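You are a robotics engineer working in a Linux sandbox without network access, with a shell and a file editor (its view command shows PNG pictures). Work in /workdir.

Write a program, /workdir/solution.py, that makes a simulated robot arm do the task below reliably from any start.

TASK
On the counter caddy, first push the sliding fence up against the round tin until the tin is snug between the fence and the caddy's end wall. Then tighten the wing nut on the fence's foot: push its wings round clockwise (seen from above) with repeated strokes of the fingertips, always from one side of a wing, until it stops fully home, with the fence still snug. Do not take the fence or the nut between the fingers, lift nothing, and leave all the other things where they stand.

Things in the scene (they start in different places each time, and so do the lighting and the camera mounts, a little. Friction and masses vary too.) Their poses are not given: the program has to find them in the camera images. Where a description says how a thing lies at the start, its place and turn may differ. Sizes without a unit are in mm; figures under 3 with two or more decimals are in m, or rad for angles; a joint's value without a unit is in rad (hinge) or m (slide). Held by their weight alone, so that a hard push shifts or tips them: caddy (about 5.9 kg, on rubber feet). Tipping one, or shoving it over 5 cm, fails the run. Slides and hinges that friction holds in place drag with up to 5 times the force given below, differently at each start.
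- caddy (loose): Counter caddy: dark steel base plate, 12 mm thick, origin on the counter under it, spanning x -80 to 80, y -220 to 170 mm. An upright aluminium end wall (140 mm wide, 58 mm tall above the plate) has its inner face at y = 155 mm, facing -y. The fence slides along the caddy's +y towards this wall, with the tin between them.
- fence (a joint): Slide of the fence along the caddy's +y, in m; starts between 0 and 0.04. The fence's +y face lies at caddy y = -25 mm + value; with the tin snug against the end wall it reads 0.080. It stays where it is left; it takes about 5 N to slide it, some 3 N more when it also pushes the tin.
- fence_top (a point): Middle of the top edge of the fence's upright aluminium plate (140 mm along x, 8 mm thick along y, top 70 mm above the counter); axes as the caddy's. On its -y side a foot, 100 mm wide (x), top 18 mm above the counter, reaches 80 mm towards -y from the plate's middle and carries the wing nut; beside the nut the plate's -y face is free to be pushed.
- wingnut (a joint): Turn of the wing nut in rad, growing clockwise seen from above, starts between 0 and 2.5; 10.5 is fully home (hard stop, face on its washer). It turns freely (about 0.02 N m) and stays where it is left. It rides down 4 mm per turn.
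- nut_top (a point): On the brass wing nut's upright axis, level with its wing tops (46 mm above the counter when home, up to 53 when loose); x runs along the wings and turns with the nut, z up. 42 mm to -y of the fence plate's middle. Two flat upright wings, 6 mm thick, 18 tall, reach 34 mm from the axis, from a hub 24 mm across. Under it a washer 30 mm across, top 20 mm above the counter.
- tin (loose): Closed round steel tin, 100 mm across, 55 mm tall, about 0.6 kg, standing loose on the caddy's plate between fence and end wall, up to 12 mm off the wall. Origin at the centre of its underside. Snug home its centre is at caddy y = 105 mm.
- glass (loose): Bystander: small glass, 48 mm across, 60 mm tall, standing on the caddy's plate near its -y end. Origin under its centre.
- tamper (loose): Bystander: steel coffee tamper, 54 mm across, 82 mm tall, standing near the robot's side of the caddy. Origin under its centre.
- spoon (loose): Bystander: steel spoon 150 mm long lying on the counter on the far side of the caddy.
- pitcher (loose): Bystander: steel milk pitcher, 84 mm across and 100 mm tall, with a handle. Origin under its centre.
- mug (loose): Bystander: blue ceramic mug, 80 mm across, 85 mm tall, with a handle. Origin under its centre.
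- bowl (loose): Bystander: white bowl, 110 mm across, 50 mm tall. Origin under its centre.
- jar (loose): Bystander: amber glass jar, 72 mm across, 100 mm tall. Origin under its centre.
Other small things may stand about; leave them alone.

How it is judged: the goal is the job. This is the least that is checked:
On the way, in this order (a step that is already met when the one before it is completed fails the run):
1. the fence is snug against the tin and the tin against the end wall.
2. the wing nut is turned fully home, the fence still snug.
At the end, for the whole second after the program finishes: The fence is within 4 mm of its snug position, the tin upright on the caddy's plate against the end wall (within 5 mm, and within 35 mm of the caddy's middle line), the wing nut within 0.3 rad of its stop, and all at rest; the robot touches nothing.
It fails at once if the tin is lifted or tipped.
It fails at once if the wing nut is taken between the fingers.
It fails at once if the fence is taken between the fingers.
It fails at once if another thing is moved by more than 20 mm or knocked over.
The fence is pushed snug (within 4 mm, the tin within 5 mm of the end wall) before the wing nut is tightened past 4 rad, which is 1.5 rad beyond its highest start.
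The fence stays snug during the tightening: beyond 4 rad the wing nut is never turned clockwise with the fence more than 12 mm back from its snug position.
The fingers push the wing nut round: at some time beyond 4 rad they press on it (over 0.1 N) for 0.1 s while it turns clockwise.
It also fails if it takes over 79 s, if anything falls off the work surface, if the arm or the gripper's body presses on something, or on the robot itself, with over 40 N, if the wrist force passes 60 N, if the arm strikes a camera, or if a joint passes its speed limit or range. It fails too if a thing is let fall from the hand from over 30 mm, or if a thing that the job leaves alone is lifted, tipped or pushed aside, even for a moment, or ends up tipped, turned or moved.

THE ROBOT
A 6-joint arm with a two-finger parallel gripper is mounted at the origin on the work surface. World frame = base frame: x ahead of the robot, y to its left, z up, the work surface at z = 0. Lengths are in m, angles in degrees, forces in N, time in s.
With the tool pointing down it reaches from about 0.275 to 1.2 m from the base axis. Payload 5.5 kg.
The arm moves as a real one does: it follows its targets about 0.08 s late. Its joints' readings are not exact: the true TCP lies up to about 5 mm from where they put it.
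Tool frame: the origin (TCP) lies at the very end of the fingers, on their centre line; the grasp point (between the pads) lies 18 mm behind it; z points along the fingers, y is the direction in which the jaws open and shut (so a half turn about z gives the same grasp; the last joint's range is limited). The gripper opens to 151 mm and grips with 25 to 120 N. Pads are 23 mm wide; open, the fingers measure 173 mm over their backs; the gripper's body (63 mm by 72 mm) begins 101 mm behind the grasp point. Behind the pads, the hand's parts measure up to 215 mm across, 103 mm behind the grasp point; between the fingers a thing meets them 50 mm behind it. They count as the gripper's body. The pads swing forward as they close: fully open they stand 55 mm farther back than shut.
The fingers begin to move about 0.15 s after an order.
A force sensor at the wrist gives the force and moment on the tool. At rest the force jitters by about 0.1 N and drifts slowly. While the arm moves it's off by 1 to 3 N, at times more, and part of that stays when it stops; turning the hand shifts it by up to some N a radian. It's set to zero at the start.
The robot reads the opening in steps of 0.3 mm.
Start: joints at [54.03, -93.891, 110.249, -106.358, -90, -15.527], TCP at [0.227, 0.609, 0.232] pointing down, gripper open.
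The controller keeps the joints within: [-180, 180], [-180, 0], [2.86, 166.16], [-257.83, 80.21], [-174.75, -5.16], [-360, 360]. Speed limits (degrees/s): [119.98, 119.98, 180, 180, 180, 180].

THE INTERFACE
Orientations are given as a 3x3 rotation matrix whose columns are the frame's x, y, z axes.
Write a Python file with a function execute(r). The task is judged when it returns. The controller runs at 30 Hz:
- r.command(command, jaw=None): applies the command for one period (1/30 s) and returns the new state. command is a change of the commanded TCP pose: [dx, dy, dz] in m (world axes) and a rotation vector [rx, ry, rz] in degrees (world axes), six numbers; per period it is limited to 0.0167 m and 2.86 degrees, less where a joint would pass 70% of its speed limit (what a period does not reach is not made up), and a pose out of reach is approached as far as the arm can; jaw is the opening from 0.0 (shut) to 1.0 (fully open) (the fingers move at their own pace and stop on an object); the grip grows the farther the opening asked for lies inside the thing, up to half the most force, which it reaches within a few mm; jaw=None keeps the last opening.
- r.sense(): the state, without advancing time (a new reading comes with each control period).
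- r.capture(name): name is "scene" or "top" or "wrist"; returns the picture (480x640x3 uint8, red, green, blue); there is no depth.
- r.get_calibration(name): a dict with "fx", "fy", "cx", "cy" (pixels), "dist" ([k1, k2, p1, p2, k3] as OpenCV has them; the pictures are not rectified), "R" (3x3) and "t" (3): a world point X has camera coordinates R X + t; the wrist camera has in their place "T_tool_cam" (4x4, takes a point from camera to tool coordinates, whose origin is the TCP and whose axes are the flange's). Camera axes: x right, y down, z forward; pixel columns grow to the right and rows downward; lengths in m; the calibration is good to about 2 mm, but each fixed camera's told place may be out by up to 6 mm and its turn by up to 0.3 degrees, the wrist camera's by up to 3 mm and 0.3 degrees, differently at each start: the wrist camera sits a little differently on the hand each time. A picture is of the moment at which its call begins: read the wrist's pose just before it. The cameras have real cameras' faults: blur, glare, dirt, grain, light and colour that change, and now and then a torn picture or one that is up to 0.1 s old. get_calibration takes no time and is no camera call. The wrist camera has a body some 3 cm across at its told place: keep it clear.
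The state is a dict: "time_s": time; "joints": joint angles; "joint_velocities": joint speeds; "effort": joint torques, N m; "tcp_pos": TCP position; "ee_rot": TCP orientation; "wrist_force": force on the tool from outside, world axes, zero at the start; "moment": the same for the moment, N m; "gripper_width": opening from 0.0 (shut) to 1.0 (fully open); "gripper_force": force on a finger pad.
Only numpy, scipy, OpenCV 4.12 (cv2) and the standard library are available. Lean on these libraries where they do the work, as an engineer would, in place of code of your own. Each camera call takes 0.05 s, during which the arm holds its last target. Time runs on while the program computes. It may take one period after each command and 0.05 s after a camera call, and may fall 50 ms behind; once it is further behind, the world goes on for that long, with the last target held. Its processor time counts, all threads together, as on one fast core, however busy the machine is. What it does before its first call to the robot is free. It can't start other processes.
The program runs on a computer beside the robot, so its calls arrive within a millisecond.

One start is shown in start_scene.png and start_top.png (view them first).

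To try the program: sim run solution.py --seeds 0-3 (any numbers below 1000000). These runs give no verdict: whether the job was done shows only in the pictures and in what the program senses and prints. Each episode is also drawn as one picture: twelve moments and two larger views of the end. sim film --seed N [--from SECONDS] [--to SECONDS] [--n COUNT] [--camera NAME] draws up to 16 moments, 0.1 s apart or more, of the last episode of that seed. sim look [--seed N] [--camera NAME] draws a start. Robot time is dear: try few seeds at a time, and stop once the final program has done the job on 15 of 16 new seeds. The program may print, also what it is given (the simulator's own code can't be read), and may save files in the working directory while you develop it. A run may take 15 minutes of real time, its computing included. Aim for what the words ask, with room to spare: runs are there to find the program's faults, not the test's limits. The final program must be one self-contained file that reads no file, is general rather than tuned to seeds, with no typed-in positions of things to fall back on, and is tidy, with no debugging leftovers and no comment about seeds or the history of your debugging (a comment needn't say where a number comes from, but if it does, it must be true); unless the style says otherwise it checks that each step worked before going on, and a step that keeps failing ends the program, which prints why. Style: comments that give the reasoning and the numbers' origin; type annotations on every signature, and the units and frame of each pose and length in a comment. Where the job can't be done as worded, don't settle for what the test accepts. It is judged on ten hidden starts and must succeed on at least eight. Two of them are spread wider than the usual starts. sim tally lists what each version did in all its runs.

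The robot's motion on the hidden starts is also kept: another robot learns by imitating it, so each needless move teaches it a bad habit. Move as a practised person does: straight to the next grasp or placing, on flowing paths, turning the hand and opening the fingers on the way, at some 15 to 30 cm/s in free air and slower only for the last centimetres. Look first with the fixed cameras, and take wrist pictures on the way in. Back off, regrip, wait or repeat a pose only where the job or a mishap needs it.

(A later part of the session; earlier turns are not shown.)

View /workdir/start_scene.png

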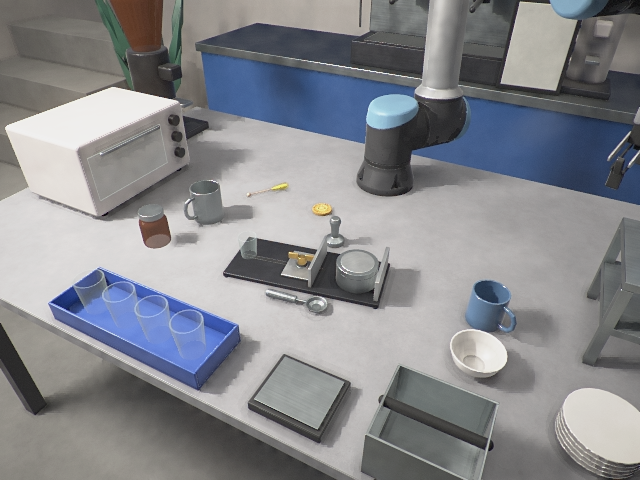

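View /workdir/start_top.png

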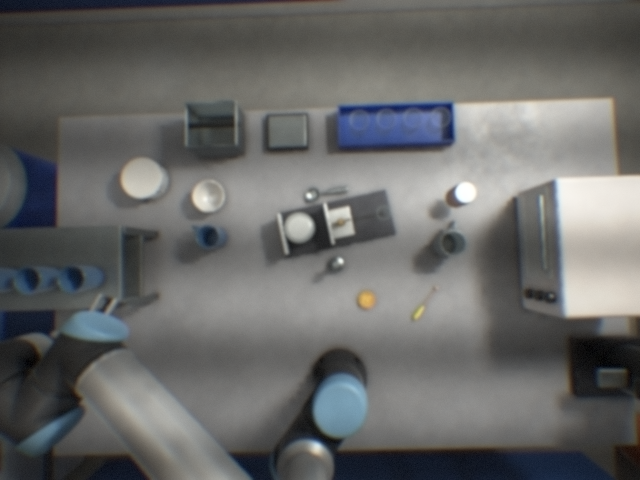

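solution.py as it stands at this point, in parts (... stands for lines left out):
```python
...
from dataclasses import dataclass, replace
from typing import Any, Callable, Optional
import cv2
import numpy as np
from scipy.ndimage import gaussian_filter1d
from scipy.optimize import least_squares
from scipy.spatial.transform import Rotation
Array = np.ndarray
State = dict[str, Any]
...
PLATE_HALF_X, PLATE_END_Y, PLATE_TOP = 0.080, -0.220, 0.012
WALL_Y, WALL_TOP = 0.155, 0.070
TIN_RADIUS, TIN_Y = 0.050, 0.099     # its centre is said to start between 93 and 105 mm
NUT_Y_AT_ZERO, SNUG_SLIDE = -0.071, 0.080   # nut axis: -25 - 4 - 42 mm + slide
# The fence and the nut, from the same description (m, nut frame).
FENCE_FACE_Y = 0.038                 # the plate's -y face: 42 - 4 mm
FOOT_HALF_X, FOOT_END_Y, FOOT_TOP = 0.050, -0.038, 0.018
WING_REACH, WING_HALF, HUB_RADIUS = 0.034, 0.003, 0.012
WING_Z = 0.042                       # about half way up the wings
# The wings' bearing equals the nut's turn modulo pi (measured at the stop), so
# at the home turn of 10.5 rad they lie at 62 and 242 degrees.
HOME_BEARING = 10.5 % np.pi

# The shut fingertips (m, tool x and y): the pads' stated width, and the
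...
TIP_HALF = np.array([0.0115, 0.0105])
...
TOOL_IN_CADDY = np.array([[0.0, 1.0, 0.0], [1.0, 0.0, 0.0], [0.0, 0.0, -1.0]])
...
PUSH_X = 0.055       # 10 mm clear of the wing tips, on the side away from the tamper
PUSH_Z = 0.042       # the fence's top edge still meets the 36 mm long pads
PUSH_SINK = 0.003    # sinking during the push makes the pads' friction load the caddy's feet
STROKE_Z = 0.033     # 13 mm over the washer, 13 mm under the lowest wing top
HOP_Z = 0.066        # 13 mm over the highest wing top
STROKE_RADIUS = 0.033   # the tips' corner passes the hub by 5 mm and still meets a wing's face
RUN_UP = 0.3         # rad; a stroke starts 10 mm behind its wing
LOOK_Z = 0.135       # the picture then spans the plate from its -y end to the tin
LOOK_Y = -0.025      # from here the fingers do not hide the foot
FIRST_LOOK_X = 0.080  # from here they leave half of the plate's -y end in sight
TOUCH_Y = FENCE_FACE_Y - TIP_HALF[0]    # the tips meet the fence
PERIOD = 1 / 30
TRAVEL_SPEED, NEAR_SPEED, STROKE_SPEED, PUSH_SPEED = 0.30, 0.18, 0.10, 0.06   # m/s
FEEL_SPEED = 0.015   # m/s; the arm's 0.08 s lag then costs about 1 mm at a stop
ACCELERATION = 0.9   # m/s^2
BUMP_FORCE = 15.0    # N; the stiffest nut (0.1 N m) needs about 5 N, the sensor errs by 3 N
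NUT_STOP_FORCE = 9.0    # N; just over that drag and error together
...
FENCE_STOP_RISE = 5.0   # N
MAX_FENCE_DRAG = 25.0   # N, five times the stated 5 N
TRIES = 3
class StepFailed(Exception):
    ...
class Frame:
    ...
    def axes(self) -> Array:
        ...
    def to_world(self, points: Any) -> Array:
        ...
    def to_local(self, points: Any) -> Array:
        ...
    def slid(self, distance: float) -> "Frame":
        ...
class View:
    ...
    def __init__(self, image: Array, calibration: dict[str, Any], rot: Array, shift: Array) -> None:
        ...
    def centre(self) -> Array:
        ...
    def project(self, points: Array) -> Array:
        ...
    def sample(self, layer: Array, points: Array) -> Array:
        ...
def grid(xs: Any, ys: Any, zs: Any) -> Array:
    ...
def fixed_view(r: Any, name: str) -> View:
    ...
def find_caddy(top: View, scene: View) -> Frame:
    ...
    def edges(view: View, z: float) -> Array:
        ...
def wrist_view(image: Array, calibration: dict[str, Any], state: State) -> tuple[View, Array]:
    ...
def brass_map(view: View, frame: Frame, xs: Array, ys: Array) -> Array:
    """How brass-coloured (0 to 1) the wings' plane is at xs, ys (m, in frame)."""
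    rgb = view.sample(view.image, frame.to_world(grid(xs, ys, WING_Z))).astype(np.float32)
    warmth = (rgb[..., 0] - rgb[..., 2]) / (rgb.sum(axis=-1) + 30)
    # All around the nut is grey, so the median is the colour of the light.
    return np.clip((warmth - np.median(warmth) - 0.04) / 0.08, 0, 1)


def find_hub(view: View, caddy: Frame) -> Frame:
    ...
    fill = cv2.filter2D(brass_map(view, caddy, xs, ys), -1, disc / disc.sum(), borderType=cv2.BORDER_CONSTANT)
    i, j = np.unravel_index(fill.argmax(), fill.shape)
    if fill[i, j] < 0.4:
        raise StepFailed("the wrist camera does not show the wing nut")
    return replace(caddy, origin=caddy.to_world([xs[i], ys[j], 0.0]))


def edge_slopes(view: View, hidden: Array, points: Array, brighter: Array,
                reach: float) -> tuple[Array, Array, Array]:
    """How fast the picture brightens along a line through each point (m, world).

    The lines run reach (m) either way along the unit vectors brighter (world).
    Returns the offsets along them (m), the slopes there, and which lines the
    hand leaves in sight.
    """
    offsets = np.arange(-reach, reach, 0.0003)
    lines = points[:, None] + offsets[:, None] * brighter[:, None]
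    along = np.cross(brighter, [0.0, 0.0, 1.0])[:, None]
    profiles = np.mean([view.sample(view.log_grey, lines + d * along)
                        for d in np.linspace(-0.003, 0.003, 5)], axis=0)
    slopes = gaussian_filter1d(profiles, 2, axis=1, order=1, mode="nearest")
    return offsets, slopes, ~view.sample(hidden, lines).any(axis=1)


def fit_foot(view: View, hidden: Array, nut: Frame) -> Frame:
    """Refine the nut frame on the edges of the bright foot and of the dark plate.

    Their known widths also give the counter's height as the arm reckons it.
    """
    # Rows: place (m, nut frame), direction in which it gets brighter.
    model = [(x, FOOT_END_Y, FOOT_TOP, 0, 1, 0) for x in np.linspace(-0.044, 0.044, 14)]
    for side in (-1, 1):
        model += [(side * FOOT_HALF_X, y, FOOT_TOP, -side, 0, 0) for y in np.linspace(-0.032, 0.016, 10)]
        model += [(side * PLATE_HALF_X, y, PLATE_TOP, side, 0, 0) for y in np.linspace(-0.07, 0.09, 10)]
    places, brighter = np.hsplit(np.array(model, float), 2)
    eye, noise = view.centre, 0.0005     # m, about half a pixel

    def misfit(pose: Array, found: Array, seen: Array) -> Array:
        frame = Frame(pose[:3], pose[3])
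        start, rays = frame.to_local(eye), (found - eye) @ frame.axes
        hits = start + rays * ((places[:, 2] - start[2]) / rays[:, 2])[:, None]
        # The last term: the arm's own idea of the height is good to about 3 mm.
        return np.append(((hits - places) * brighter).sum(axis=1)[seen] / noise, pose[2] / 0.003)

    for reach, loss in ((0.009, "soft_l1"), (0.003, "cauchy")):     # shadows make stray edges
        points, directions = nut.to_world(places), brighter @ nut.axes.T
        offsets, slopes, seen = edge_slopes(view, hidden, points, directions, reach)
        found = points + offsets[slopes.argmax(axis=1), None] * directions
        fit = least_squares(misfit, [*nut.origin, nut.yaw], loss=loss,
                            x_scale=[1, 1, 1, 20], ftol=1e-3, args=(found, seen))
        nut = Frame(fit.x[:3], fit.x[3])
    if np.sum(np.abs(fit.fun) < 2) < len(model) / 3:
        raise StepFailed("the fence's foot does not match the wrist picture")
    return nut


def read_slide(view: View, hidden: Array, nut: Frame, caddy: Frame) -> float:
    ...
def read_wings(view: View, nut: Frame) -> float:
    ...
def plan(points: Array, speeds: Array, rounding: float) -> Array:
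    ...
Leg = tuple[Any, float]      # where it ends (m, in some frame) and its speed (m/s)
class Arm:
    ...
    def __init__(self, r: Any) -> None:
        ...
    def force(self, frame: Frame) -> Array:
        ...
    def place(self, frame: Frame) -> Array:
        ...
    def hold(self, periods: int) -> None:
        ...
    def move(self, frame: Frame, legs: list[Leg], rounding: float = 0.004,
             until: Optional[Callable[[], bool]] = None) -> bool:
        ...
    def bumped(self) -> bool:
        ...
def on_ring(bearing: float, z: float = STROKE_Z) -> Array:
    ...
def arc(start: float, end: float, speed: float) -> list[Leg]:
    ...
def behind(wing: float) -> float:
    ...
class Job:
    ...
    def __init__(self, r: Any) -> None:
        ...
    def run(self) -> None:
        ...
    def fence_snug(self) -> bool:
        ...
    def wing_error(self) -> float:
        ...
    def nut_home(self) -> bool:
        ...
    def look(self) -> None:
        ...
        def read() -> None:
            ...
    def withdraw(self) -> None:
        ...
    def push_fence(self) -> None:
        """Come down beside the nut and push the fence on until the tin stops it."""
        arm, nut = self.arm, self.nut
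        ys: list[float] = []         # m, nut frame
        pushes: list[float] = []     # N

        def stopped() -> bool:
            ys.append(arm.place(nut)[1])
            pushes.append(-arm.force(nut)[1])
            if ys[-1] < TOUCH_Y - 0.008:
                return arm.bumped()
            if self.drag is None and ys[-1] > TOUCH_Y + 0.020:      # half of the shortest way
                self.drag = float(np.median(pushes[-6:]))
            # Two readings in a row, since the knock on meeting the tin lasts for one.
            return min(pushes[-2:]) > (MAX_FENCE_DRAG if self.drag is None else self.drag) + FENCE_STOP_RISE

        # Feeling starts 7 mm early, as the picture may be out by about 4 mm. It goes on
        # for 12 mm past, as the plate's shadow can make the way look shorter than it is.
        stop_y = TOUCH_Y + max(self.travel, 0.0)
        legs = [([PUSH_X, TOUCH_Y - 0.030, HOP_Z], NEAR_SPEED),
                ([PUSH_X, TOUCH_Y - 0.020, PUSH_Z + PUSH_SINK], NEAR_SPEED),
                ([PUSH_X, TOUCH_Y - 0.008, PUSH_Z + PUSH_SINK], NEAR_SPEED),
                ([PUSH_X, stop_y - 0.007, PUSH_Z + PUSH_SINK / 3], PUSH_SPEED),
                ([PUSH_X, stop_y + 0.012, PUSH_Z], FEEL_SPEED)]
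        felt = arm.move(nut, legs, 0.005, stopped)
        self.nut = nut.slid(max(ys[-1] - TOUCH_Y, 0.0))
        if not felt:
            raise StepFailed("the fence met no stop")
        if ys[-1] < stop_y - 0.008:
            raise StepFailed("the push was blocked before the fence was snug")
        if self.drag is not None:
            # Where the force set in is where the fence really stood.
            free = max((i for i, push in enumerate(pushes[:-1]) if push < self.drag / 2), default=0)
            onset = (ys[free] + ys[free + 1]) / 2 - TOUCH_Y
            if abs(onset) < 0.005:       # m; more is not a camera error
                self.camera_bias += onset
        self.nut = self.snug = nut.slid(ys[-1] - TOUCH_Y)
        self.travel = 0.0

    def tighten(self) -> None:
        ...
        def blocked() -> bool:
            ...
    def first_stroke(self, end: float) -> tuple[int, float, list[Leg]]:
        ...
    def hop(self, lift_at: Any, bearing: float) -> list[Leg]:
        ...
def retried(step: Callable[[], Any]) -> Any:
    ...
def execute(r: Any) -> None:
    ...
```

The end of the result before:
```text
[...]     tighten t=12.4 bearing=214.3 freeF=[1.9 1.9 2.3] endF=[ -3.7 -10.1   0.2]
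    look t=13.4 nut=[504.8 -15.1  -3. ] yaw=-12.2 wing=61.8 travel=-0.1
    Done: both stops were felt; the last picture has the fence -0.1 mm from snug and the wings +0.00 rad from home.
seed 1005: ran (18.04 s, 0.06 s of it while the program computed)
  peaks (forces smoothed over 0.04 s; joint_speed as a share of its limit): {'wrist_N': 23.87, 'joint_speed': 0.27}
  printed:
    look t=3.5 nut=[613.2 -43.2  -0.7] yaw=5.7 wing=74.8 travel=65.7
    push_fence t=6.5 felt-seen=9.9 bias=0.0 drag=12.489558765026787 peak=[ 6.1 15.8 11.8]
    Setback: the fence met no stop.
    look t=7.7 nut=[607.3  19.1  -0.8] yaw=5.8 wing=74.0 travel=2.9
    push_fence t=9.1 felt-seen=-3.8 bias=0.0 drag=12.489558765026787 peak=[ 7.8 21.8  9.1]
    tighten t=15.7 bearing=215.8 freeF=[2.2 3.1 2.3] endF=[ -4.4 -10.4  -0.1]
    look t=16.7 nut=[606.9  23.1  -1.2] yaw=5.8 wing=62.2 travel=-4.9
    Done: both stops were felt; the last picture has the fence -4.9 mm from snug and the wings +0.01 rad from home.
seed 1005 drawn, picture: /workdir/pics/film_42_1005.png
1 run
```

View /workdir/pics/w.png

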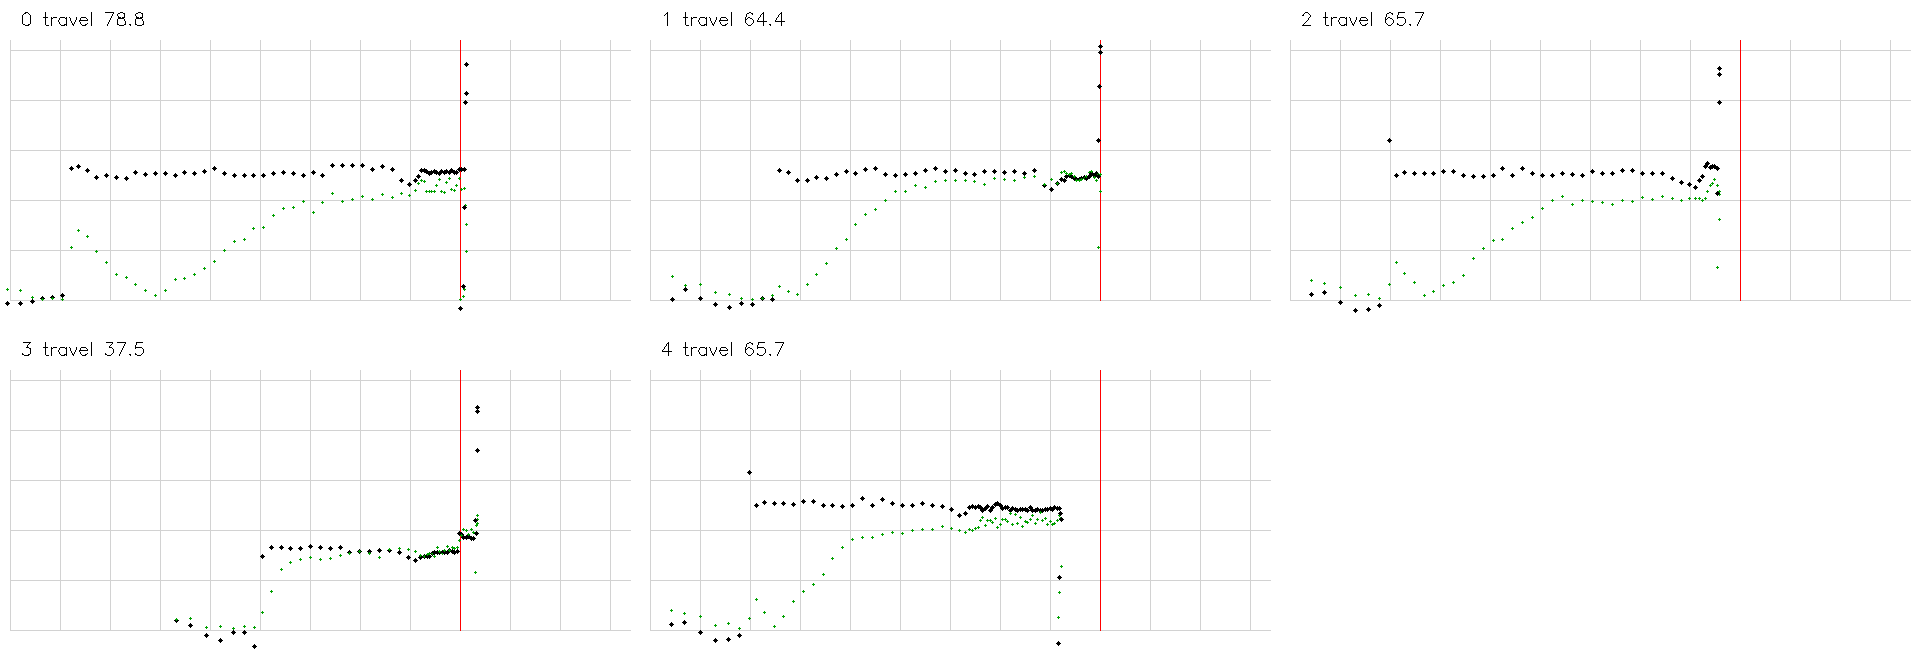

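```bash
cd /workdir; python3 - <<'E'
s=open('solution.py').read()
def rep(a,b,n=1):
    global s
    assert s.count(a)==n,a
    s=s.replace(a,b)
rep("TOUCH_Y - 0.008","TOUCH_Y - 0.010",2)
rep("Feeling starts 7 mm early, as the picture may be out by about 4 mm.","Feeling starts 8 mm early, as the picture may be out by about 5 mm.")
rep("stop_y - 0.007","stop_y - 0.008") if False else None
rep("if ys[-1] < stop_y - 0.008:","if ys[-1] < stop_y - 0.011:")
rep("stop_y - 0.007","stop_y - 0.008")
rep("abs(onset) < 0.005","abs(onset) < 0.008")
rep("        self.nut = self.snug = nut.slid(ys[-1] - TOUCH_Y)\n","        self.nut = self.snug = nut.slid(ys[-1] - TOUCH_Y)\n")
rep("        self.nut = nut.slid(max(ys[-1] - TOUCH_Y, 0.0))\n","        self.nut = nut.slid(max(ys[-1] - TOUCH_Y, 0.0))     # the nut came along, stop or no stop\n")
open('solution.py','w').write(s)
E
sim run solution.py --seeds 2000-2007 | grep -v -e drawn -e printed
```

```text
seed 2000: ran (14.97 s)
  peaks (forces smoothed over 0.04 s; joint_speed as a share of its limit): {'wrist_N': 24.76, 'joint_speed': 0.28}
    Giving up: the wrist camera does not show the wing nut.
seed 2001: ran (15.67 s)
  peaks (forces smoothed over 0.04 s; joint_speed as a share of its limit): {'wrist_N': 26.02, 'joint_speed': 0.32}
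    Done: both stops were felt; the last picture has the fence -0.2 mm from snug and the wings +0.01 rad from home.
seed 2002: ran (14.5 s)
  peaks (forces smoothed over 0.04 s; joint_speed as a share of its limit): {'wrist_N': 27.74, 'joint_speed': 0.27}
    Done: both stops were felt; the last picture has the fence +0.8 mm from snug and the wings +0.01 rad from home.
seed 2003: ran (14.4 s)
  peaks (forces smoothed over 0.04 s; joint_speed as a share of its limit): {'wrist_N': 25.63, 'joint_speed': 0.34}
    Done: both stops were felt; the last picture has the fence -0.7 mm from snug and the wings -0.00 rad from home.
seed 2004: ran (15.87 s)
  peaks (forces smoothed over 0.04 s; joint_speed as a share of its limit): {'wrist_N': 24.3, 'joint_speed': 0.29}
    Giving up: the wrist camera does not show the wing nut.
seed 2005: ran (14.6 s)
  peaks (forces smoothed over 0.04 s; joint_speed as a share of its limit): {'wrist_N': 26.92, 'joint_speed': 0.31}
    Done: both stops were felt; the last picture has the fence -0.3 mm from snug and the wings -0.00 rad from home.
seed 2006: ran (14.63 s)
  peaks (forces smoothed over 0.04 s; joint_speed as a share of its limit): {'wrist_N': 30.8, 'joint_speed': 0.28}
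    Done: both stops were felt; the last picture has the fence +1.3 mm from snug and the wings -0.00 rad from home.
seed 2007: ran (15.4 s)
  peaks (forces smoothed over 0.04 s; joint_speed as a share of its limit): {'wrist_N': 26.65, 'joint_speed': 0.29}
    Done: both stops were felt; the last picture has the fence -0.3 mm from snug and the wings +0.02 rad from home.
8 run
```

```bash
cd /workdir; mv d/r*.pkl d/old; sh mk.sh; for s in 2000 2004; do sim run dev.py --seeds $s | grep -v -e drawn -e ' run$'; done; cat > t5.py <<'E'
import pickle,glob,cv2,numpy as np,sys
import solution as S
from solution import *
T=[];U=[]
for f in sorted(glob.glob('d/old/r*.pkl')+glob.glob('d/r*.pkl'),key=lambda f:f.split('/')[-1]):
    p=pickle.load(open(f,'rb')); I=p['ims']; V=lambda i:View(i[2],i[3],i[3]['R'],i[3]['t'])
    c=find_caddy(V(I[0]),V(I[1])); o=''
    if not p['snug']: continue
    for k in (2,-1):
        v,h=wrist_view(I[k][2],I[k][3],I[k][1])
        fr=Frame(*p['snug'])
        try:
            hub=find_hub(v,c); fr=fit_foot(v,h,hub); o+=f' | hub off {(fr.to_local(hub.origin)[:2]*1e3).round(0)} wing {np.degrees(read_wings(v,fr)):.1f}'
        except StepFailed as e: o+=' | '+str(e)
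        sp=np.arange(-.045,.045,.0006); im=v.sample(v.image,fr.to_world(grid(sp,sp,WING_Z))); b=(brass_map(v,fr,sp,sp)*255).astype(np.uint8)
        T.append(np.vstack([im,np.dstack([b]*3)]))
    print(o)
while len(T)%12: T.append(T[0]*0)
cv2.imwrite('pics/w.png',np.vstack([np.hstack(T[i:i+12]) for i in range(0,len(T),12)])[...,::-1])
E
python3 t5.py
```

View /workdir/pics/w.png

```text
seed 2000: ran (15.0 s, 0.07 s of it while the program computed)
  peaks (forces smoothed over 0.04 s; joint_speed as a share of its limit): {'wrist_N': 25.06, 'joint_speed': 0.28}
  printed:
    look t=3.2 nut=[550.3 -11.4  -1.6] yaw=0.3 wing=94.8 travel=70.5
    push_fence t=6.0 felt-seen=-1.2 bias=-2.7 drag=12.854422969350242 peak=[ 6.5 22.7 12.8]
    tighten t=12.6 bearing=215.1 freeF=[2.1 2.5 2.5] endF=[-3.9 -9.9  0.1]
    look t=13.6 nut=[549.9  58.   -1.6] yaw=0.3 wing=94.8 travel=0.0
    Giving up: the wrist camera does not show the wing nut.
seed 2004: ran (15.92 s, 0.05 s of it while the program computed)
  peaks (forces smoothed over 0.04 s; joint_speed as a share of its limit): {'wrist_N': 23.18, 'joint_speed': 0.29}
  printed:
    look t=3.8 nut=[ 623.4 -189.2   -2.4] yaw=7.0 wing=72.9 travel=77.5
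    push_fence t=6.8 felt-seen=-0.9 bias=-2.4 drag=12.607775552321723 peak=[ 4.1 22.4 13.3]
    tighten t=13.5 bearing=219.5 freeF=[2.5 2.5 2.2] endF=[-7.  -6.8  1. ]
    look t=14.5 nut=[ 614.  -113.1   -2.4] yaw=7.0 wing=72.9 travel=0.0
    Giving up: the wrist camera does not show the wing nut.
 | hub off [3. 2.] wing 28.7 | hub off [-3.  5.] wing 61.5
 | hub off [4. 0.] wing 37.9 | hub off [-3.  4.] wing 62.4
 | hub off [ 2. -0.] wing 64.8 | hub off [-1.  5.] wing 62.1
 | hub off [ 3. -0.] wing 29.1 | hub off [-2.  4.] wing 62.0
 | hub off [2. 2.] wing 99.6 | hub off [-2.  4.] wing 62.2
 | hub off [3. 0.] wing 27.5 | hub off [-2.  3.] wing 61.8
 | hub off [4. 2.] wing 13.4 | hub off [-2.  4.] wing 62.9
 | hub off [4. 3.] wing 112.6 | hub off [-2.  5.] wing 61.9
 | hub off [3. 1.] wing 51.1 | hub off [-3.  3.] wing 61.6
 | hub off [1. 2.] wing 86.1 | hub off [-2.  3.] wing 62.0
 | hub off [2. 1.] wing 74.8 | hub off [-2.  3.] wing 62.1
 | hub off [4. 3.] wing 112.6 | hub off [-2.  5.] wing 61.8
 | hub off [2. 1.] wing 74.8 | hub off [-2.  3.] wing 62.2
 | hub off [3. 2.] wing 94.8 | the wrist camera does not show the wing nut
 | hub off [3. 3.] wing 72.9 | the wrist camera does not show the wing nut
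```

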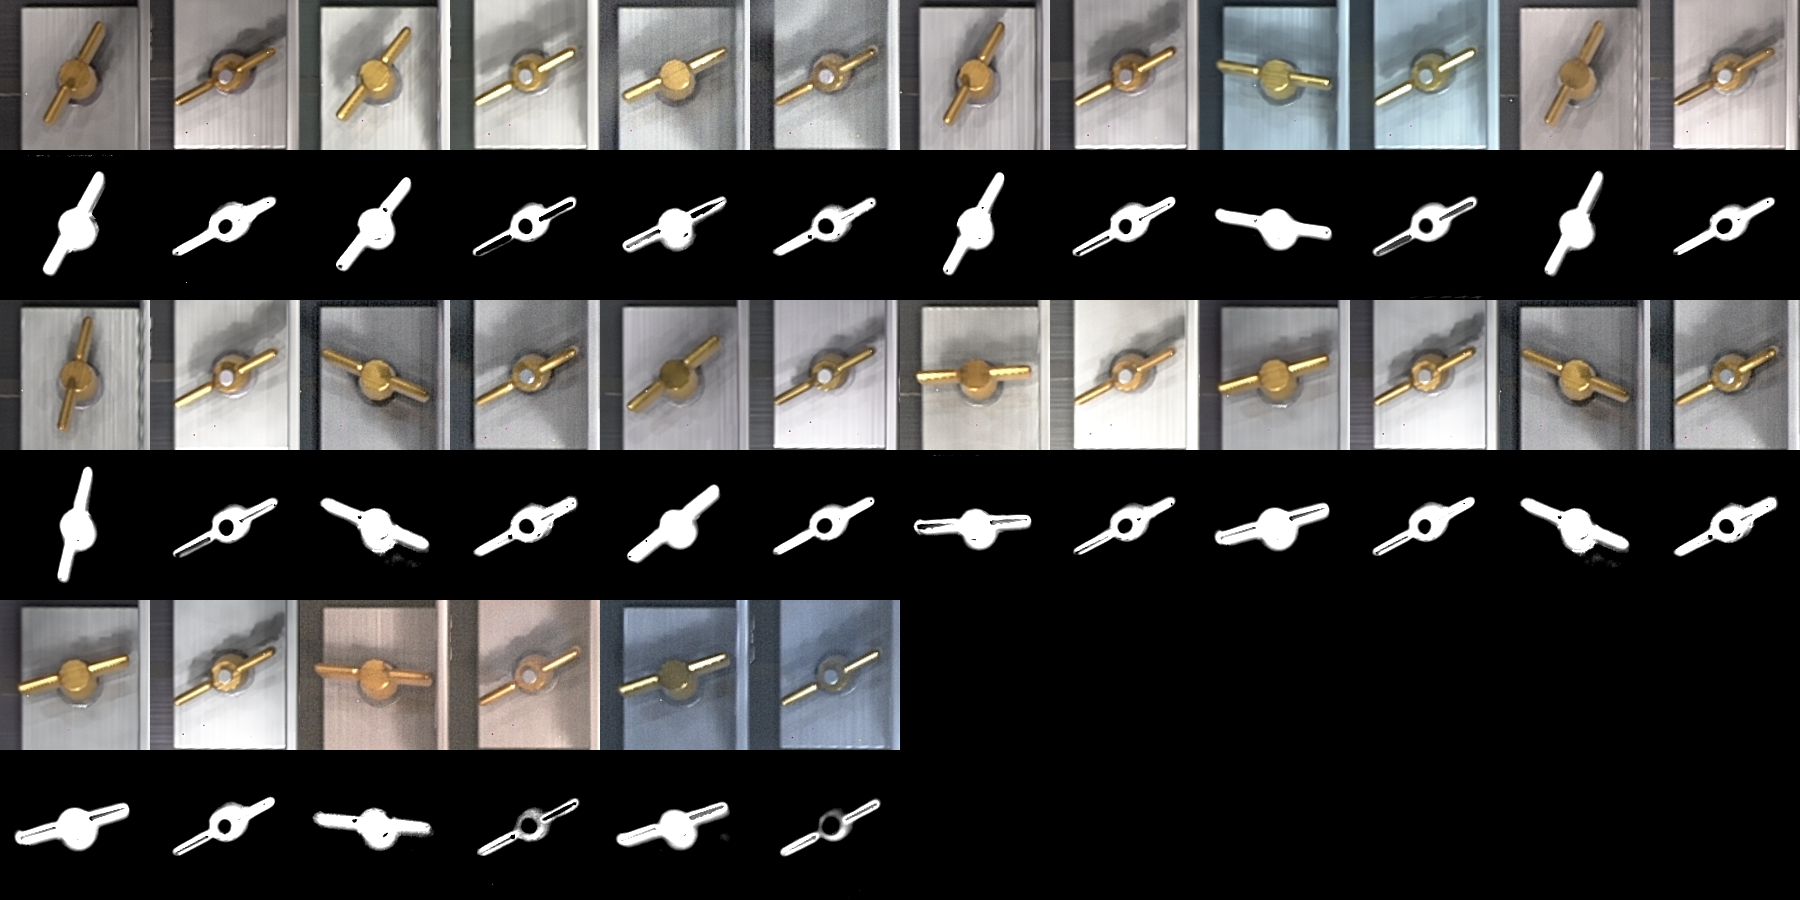

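```bash
cd /workdir; cp solution.py sol_prev.py; python3 - <<'E'
s=open('solution.py').read()
a=s.index("    warmth = (rgb"); b=s.index("def edge_slopes")
s=s[:a]+'''    warmth = cv2.GaussianBlur(np.log((rgb[..., 0] + 4) / (rgb[..., 2] + 4)), (0, 0), 1.0)
    # Most of the patch is grey and gives the light's colour; its warmest hundredth is brass.
    grey, brass = np.percentile(warmth, [65, 99])
    if brass - grey < 0.1:
        raise StepFailed("the wrist camera does not show the wing nut")
    return np.clip(((warmth - grey) / (brass - grey) - 0.2) / 0.25, 0, 1)


def find_hub(view: View, caddy: Frame) -> Frame:
    """The nut frame, to a few mm: the middle of the largest patch of brass along the slide."""
    xs, ys = np.arange(-0.06, 0.06, 0.001), np.arange(-0.13, 0.07, 0.001)   # m, caddy frame
    # Closing over 9 mm mends the highlights and the steel stud in the nut's middle.
    mask = cv2.morphologyEx((brass_map(view, caddy, xs, ys) > 0.5).astype(np.uint8), cv2.MORPH_CLOSE,
                            cv2.getStructuringElement(cv2.MORPH_ELLIPSE, (9, 9)))
    _, _, stats, centres = cv2.connectedComponentsWithStats(mask)
    j, i = centres[1 + stats[1:, cv2.CC_STAT_AREA].argmax()]
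    return replace(caddy, origin=caddy.to_world([xs[round(i)], ys[round(j)], 0.0]))


'''+s[b:]
s=s.replace("WING_REACH, WING_HALF, HUB_RADIUS = 0.034, 0.003, 0.012","WING_REACH, WING_HALF = 0.034, 0.003")
open('solution.py','w').write(s)
E
python3 t5.py; cat > t6.py <<'E'
import pickle,glob,cv2,numpy as np,importlib
rng=np.random.default_rng(0)
import solution as S, sol_prev as O
res={S:[],O:[]}; cf=[]
def aug(im):
    g=np.exp(rng.normal(0,.13,3))*np.exp(rng.uniform(-.9,.45))
    x=im*g; 
    yy,xx=np.mgrid[:480,:640]; x=x+rng.uniform(0,70)*np.exp(-((xx-rng.uniform(100,400))**2+(yy-rng.uniform(50,300))**2)/rng.uniform(50,150)**2)[...,None]
    return np.clip(cv2.GaussianBlur(x,(0,0),rng.uniform(.3,1.2))+rng.normal(0,rng.uniform(0,5),x.shape),0,255).astype(np.uint8)
for f in glob.glob('d/old/r*.pkl')+glob.glob('d/r*.pkl'):
    p=pickle.load(open(f,'rb')); I=p['ims']
    if not p['snug']: continue
    V=lambda i,a=lambda x:x:S.View(a(i[2]),i[3],i[3]['R'],i[3]['t'])
    c=S.find_caddy(V(I[0]),V(I[1]))
    for _ in range(3):
        try: c2=S.find_caddy(V(I[0],aug),V(I[1],aug)); cf.append(np.linalg.norm(c2.origin-c.origin)*1e3)
        except S.StepFailed: cf.append(999)
    for k in (2,-1):
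        v,h=S.wrist_view(I[k][2],I[k][3],I[k][1]); n0=S.fit_foot(v,h,S.find_hub(v,c)); w0=S.read_wings(v,n0); s0=S.read_slide(v,h,n0,c) if k==2 else 0
        for _ in range(10):
            im=aug(I[k][2])
            for M in (S,O):
                try:
                    v,h=M.wrist_view(im,I[k][3],I[k][1]); n=M.fit_foot(v,h,M.find_hub(v,c)); w=M.read_wings(v,n); s=M.read_slide(v,h,n,c) if k==2 else 0
                    res[M].append((k,np.linalg.norm((n.origin-n0.origin)[:2])*1e3,abs(np.degrees(w-w0)),abs(s-s0)*1e3))
                except M.StepFailed: res[M].append((k,99,99,99))
print('coarse',np.sort(cf)[-5:])
for M in res:
    R=np.array(res[M])
    for k in (2,-1):
        r=R[R[:,0]==k]; ok=r[r[:,1]<99]; print(M.__name__,k,len(r),'fail',len(r)-len(ok),'p95',np.percentile(ok[:,1:],95,axis=0).round(1),'max',ok[:,1:].max(0).round(1))
E
python3 t6.py
```

View /workdir/pics/w.png

```text
 | hub off [2. 1.] wing 28.8 | hub off [-2.  3.] wing 61.7
 | hub off [2. 0.] wing 38.0 | hub off [-3.  4.] wing 62.3
 | hub off [ 1. -0.] wing 64.7 | hub off [-0.  3.] wing 62.1
 | hub off [ 1. -0.] wing 29.2 | hub off [-1.  1.] wing 62.0
 | hub off [1. 0.] wing 99.6 | hub off [-1.  3.] wing 62.4
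 | hub off [1. 0.] wing 27.5 | hub off [-1.  1.] wing 61.6
 | hub off [2. 2.] wing 13.5 | hub off [-1.  2.] wing 62.8
 | hub off [2. 1.] wing 112.7 | hub off [-1.  4.] wing 62.1
 | hub off [2. 1.] wing 51.1 | hub off [-2.  1.] wing 61.7
 | hub off [ 0. -1.] wing 86.4 | hub off [-1.  1.] wing 61.7
 | hub off [ 1. -0.] wing 74.5 | hub off [-1.  1.] wing 61.8
 | hub off [2. 1.] wing 112.7 | hub off [-1.  4.] wing 62.2
 | hub off [ 1. -0.] wing 74.5 | hub off [-1.  1.] wing 61.8
 | hub off [2. 0.] wing 95.0 | hub off [-0.  1.] wing 62.1
 | hub off [2. 0.] wing 72.5 | hub off [-1.  2.] wing 61.9
coarse [ 5.          7.07106781  7.07106781  7.07106781 11.18033989]
solution 2 150 fail 0 p95 [0.7 0.5 0.7] max [14.8 25.9 14.8]
solution -1 150 fail 3 p95 [17.8  1.9  0. ] max [34.8 98.6  0. ]
sol_prev 2 150 fail 2 p95 [0.5 0.6 0.7] max [3.3 1.1 3.8]
sol_prev -1 150 fail 22 p95 [1.8 0.8 0. ] max [35.6 72.1  0. ]
```

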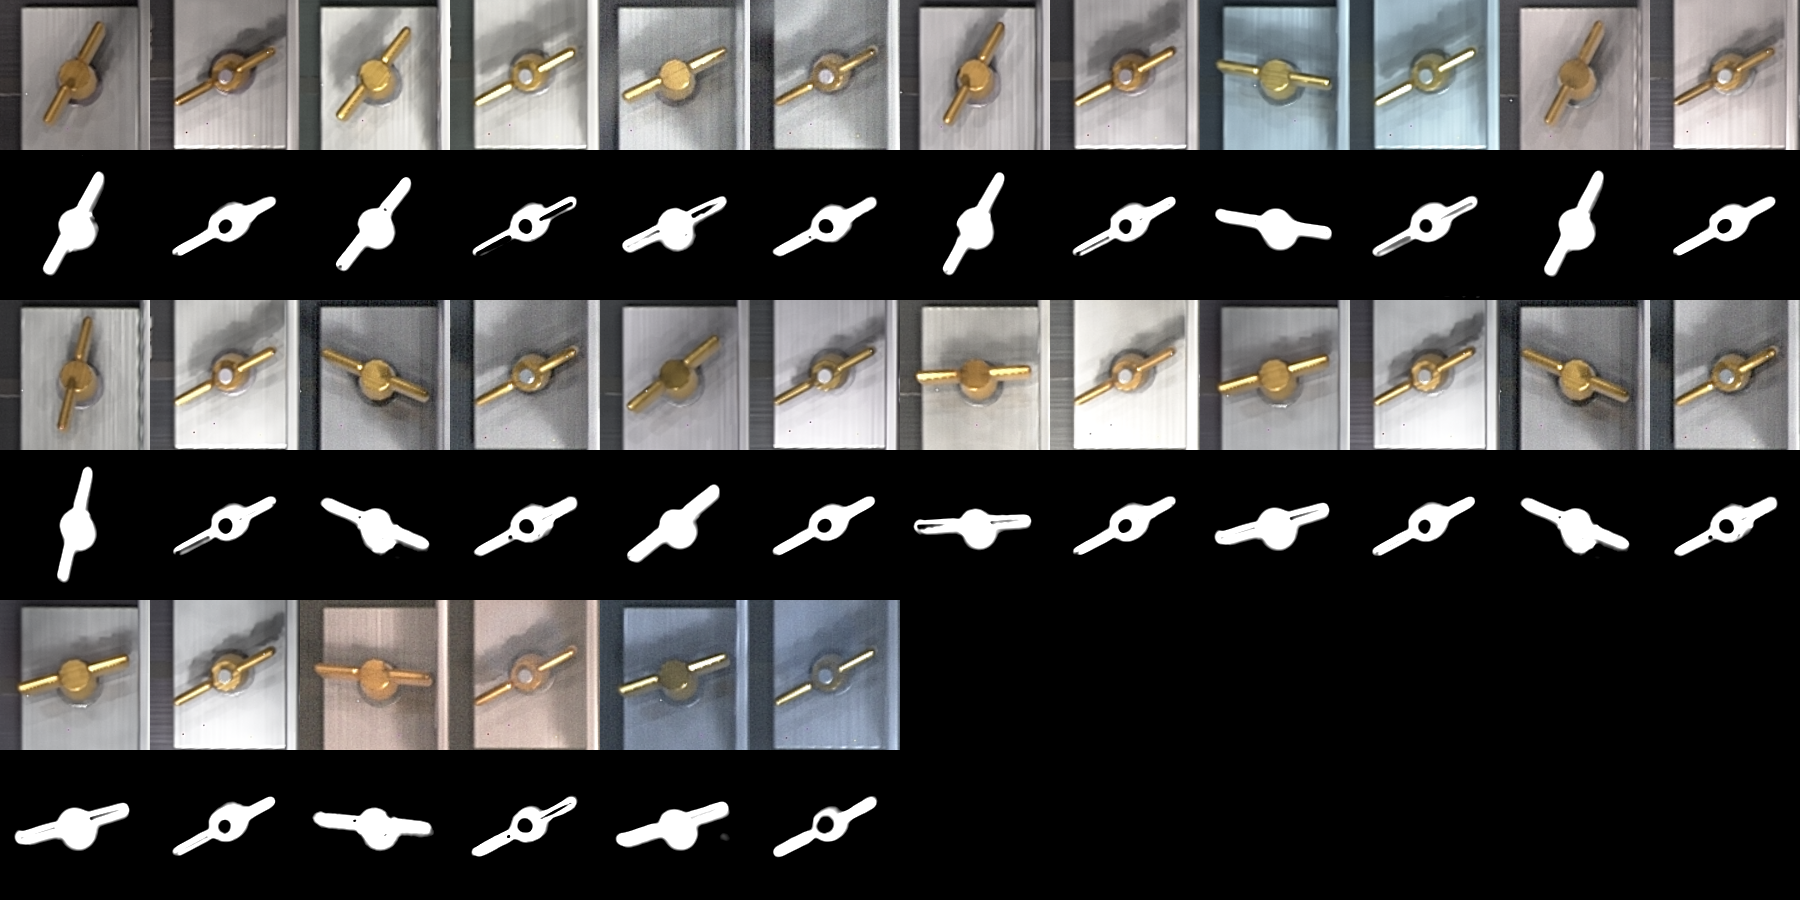

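```bash
cd /workdir; python3 - <<'E'
s=open('solution.py').read()
def rep(a,b,n=1):
    global s
    assert s.count(a)==n,a
    s=s.replace(a,b)
a=s.index("def find_hub"); b=s.index("def edge_slopes")
s=s[:a]+'''def find_hub(view: View, caddy: Frame) -> Frame:
    """The nut frame, to a few mm: the most hub-like patch of brass along the slide."""
    xs, ys = np.arange(-0.06, 0.06, 0.001), np.arange(-0.13, 0.07, 0.001)   # m, caddy frame
    # Closing over 11 mm mends the highlights and the steel stud in the nut's middle.
    brass = cv2.morphologyEx(brass_map(view, caddy, xs, ys), cv2.MORPH_CLOSE,
                             cv2.getStructuringElement(cv2.MORPH_ELLIPSE, (11, 11)))
    # A blob 24 mm across stands out from its surroundings; a broad tint of glare does not.
    blob = cv2.GaussianBlur(brass, (0, 0), 8) - cv2.GaussianBlur(brass, (0, 0), 20)
    i, j = np.unravel_index(blob.argmax(), blob.shape)
    return replace(caddy, origin=caddy.to_world([xs[i], ys[j], 0.0]))


'''+s[b:]
rep('''    if np.sum(np.abs(fit.fun) < 2) < len(model) / 3:
''','''    # The sides alone would match anywhere along the slide, so the foot's end must match too.
    matches, on_end = np.abs(fit.fun[:-1]) < 2, brighter[seen, 1] == 1
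    if matches[on_end].sum() < 7 or matches[~on_end].sum() < 16:     # of 14 and of 40 points
''')
rep("for reach, loss in ((0.009,","for reach, loss in ((0.010,")
open('solution.py','w').write(s)
E
python3 t5.py; python3 t6.py
```

```text
 | hub off [3. 2.] wing 28.8 | hub off [-3.  5.] wing 61.6
 | hub off [4. 0.] wing 38.0 | hub off [-3.  5.] wing 62.3
 | hub off [ 2. -0.] wing 64.7 | hub off [-1.  5.] wing 62.1
 | hub off [ 3. -0.] wing 29.2 | hub off [-2.  3.] wing 62.0
 | hub off [2. 2.] wing 99.6 | hub off [-3.  5.] wing 62.4
 | hub off [3. 0.] wing 27.5 | hub off [-2.  3.] wing 61.5
 | hub off [4. 2.] wing 13.4 | hub off [-2.  5.] wing 63.0
 | hub off [4. 3.] wing 112.6 | hub off [-2.  6.] wing 62.1
 | hub off [3. 1.] wing 51.0 | hub off [-3.  4.] wing 61.7
 | hub off [1. 2.] wing 86.3 | hub off [-2.  3.] wing 61.7
 | hub off [2. 2.] wing 74.5 | hub off [-2.  3.] wing 61.8
 | hub off [4. 3.] wing 112.6 | hub off [-2.  6.] wing 62.1
 | hub off [2. 2.] wing 74.5 | hub off [-2.  3.] wing 61.9
 | hub off [3. 2.] wing 95.1 | hub off [-1.  3.] wing 62.2
 | hub off [3. 3.] wing 72.5 | hub off [-2.  5.] wing 61.8
coarse [ 5.          7.07106781  7.07106781  7.07106781 11.18033989]
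solution 2 150 fail 0 p95 [0.5 0.5 0.6] max [17.1 23.3 16.8]
solution -1 150 fail 5 p95 [1.8 0.8 0. ] max [29.9 81.4  0. ]
sol_prev 2 150 fail 2 p95 [0.4 0.6 0.6] max [3.4 1.1 3.9]
sol_prev -1 150 fail 22 p95 [0.7 0.7 0. ] max [35.6 72.1  0. ]
```

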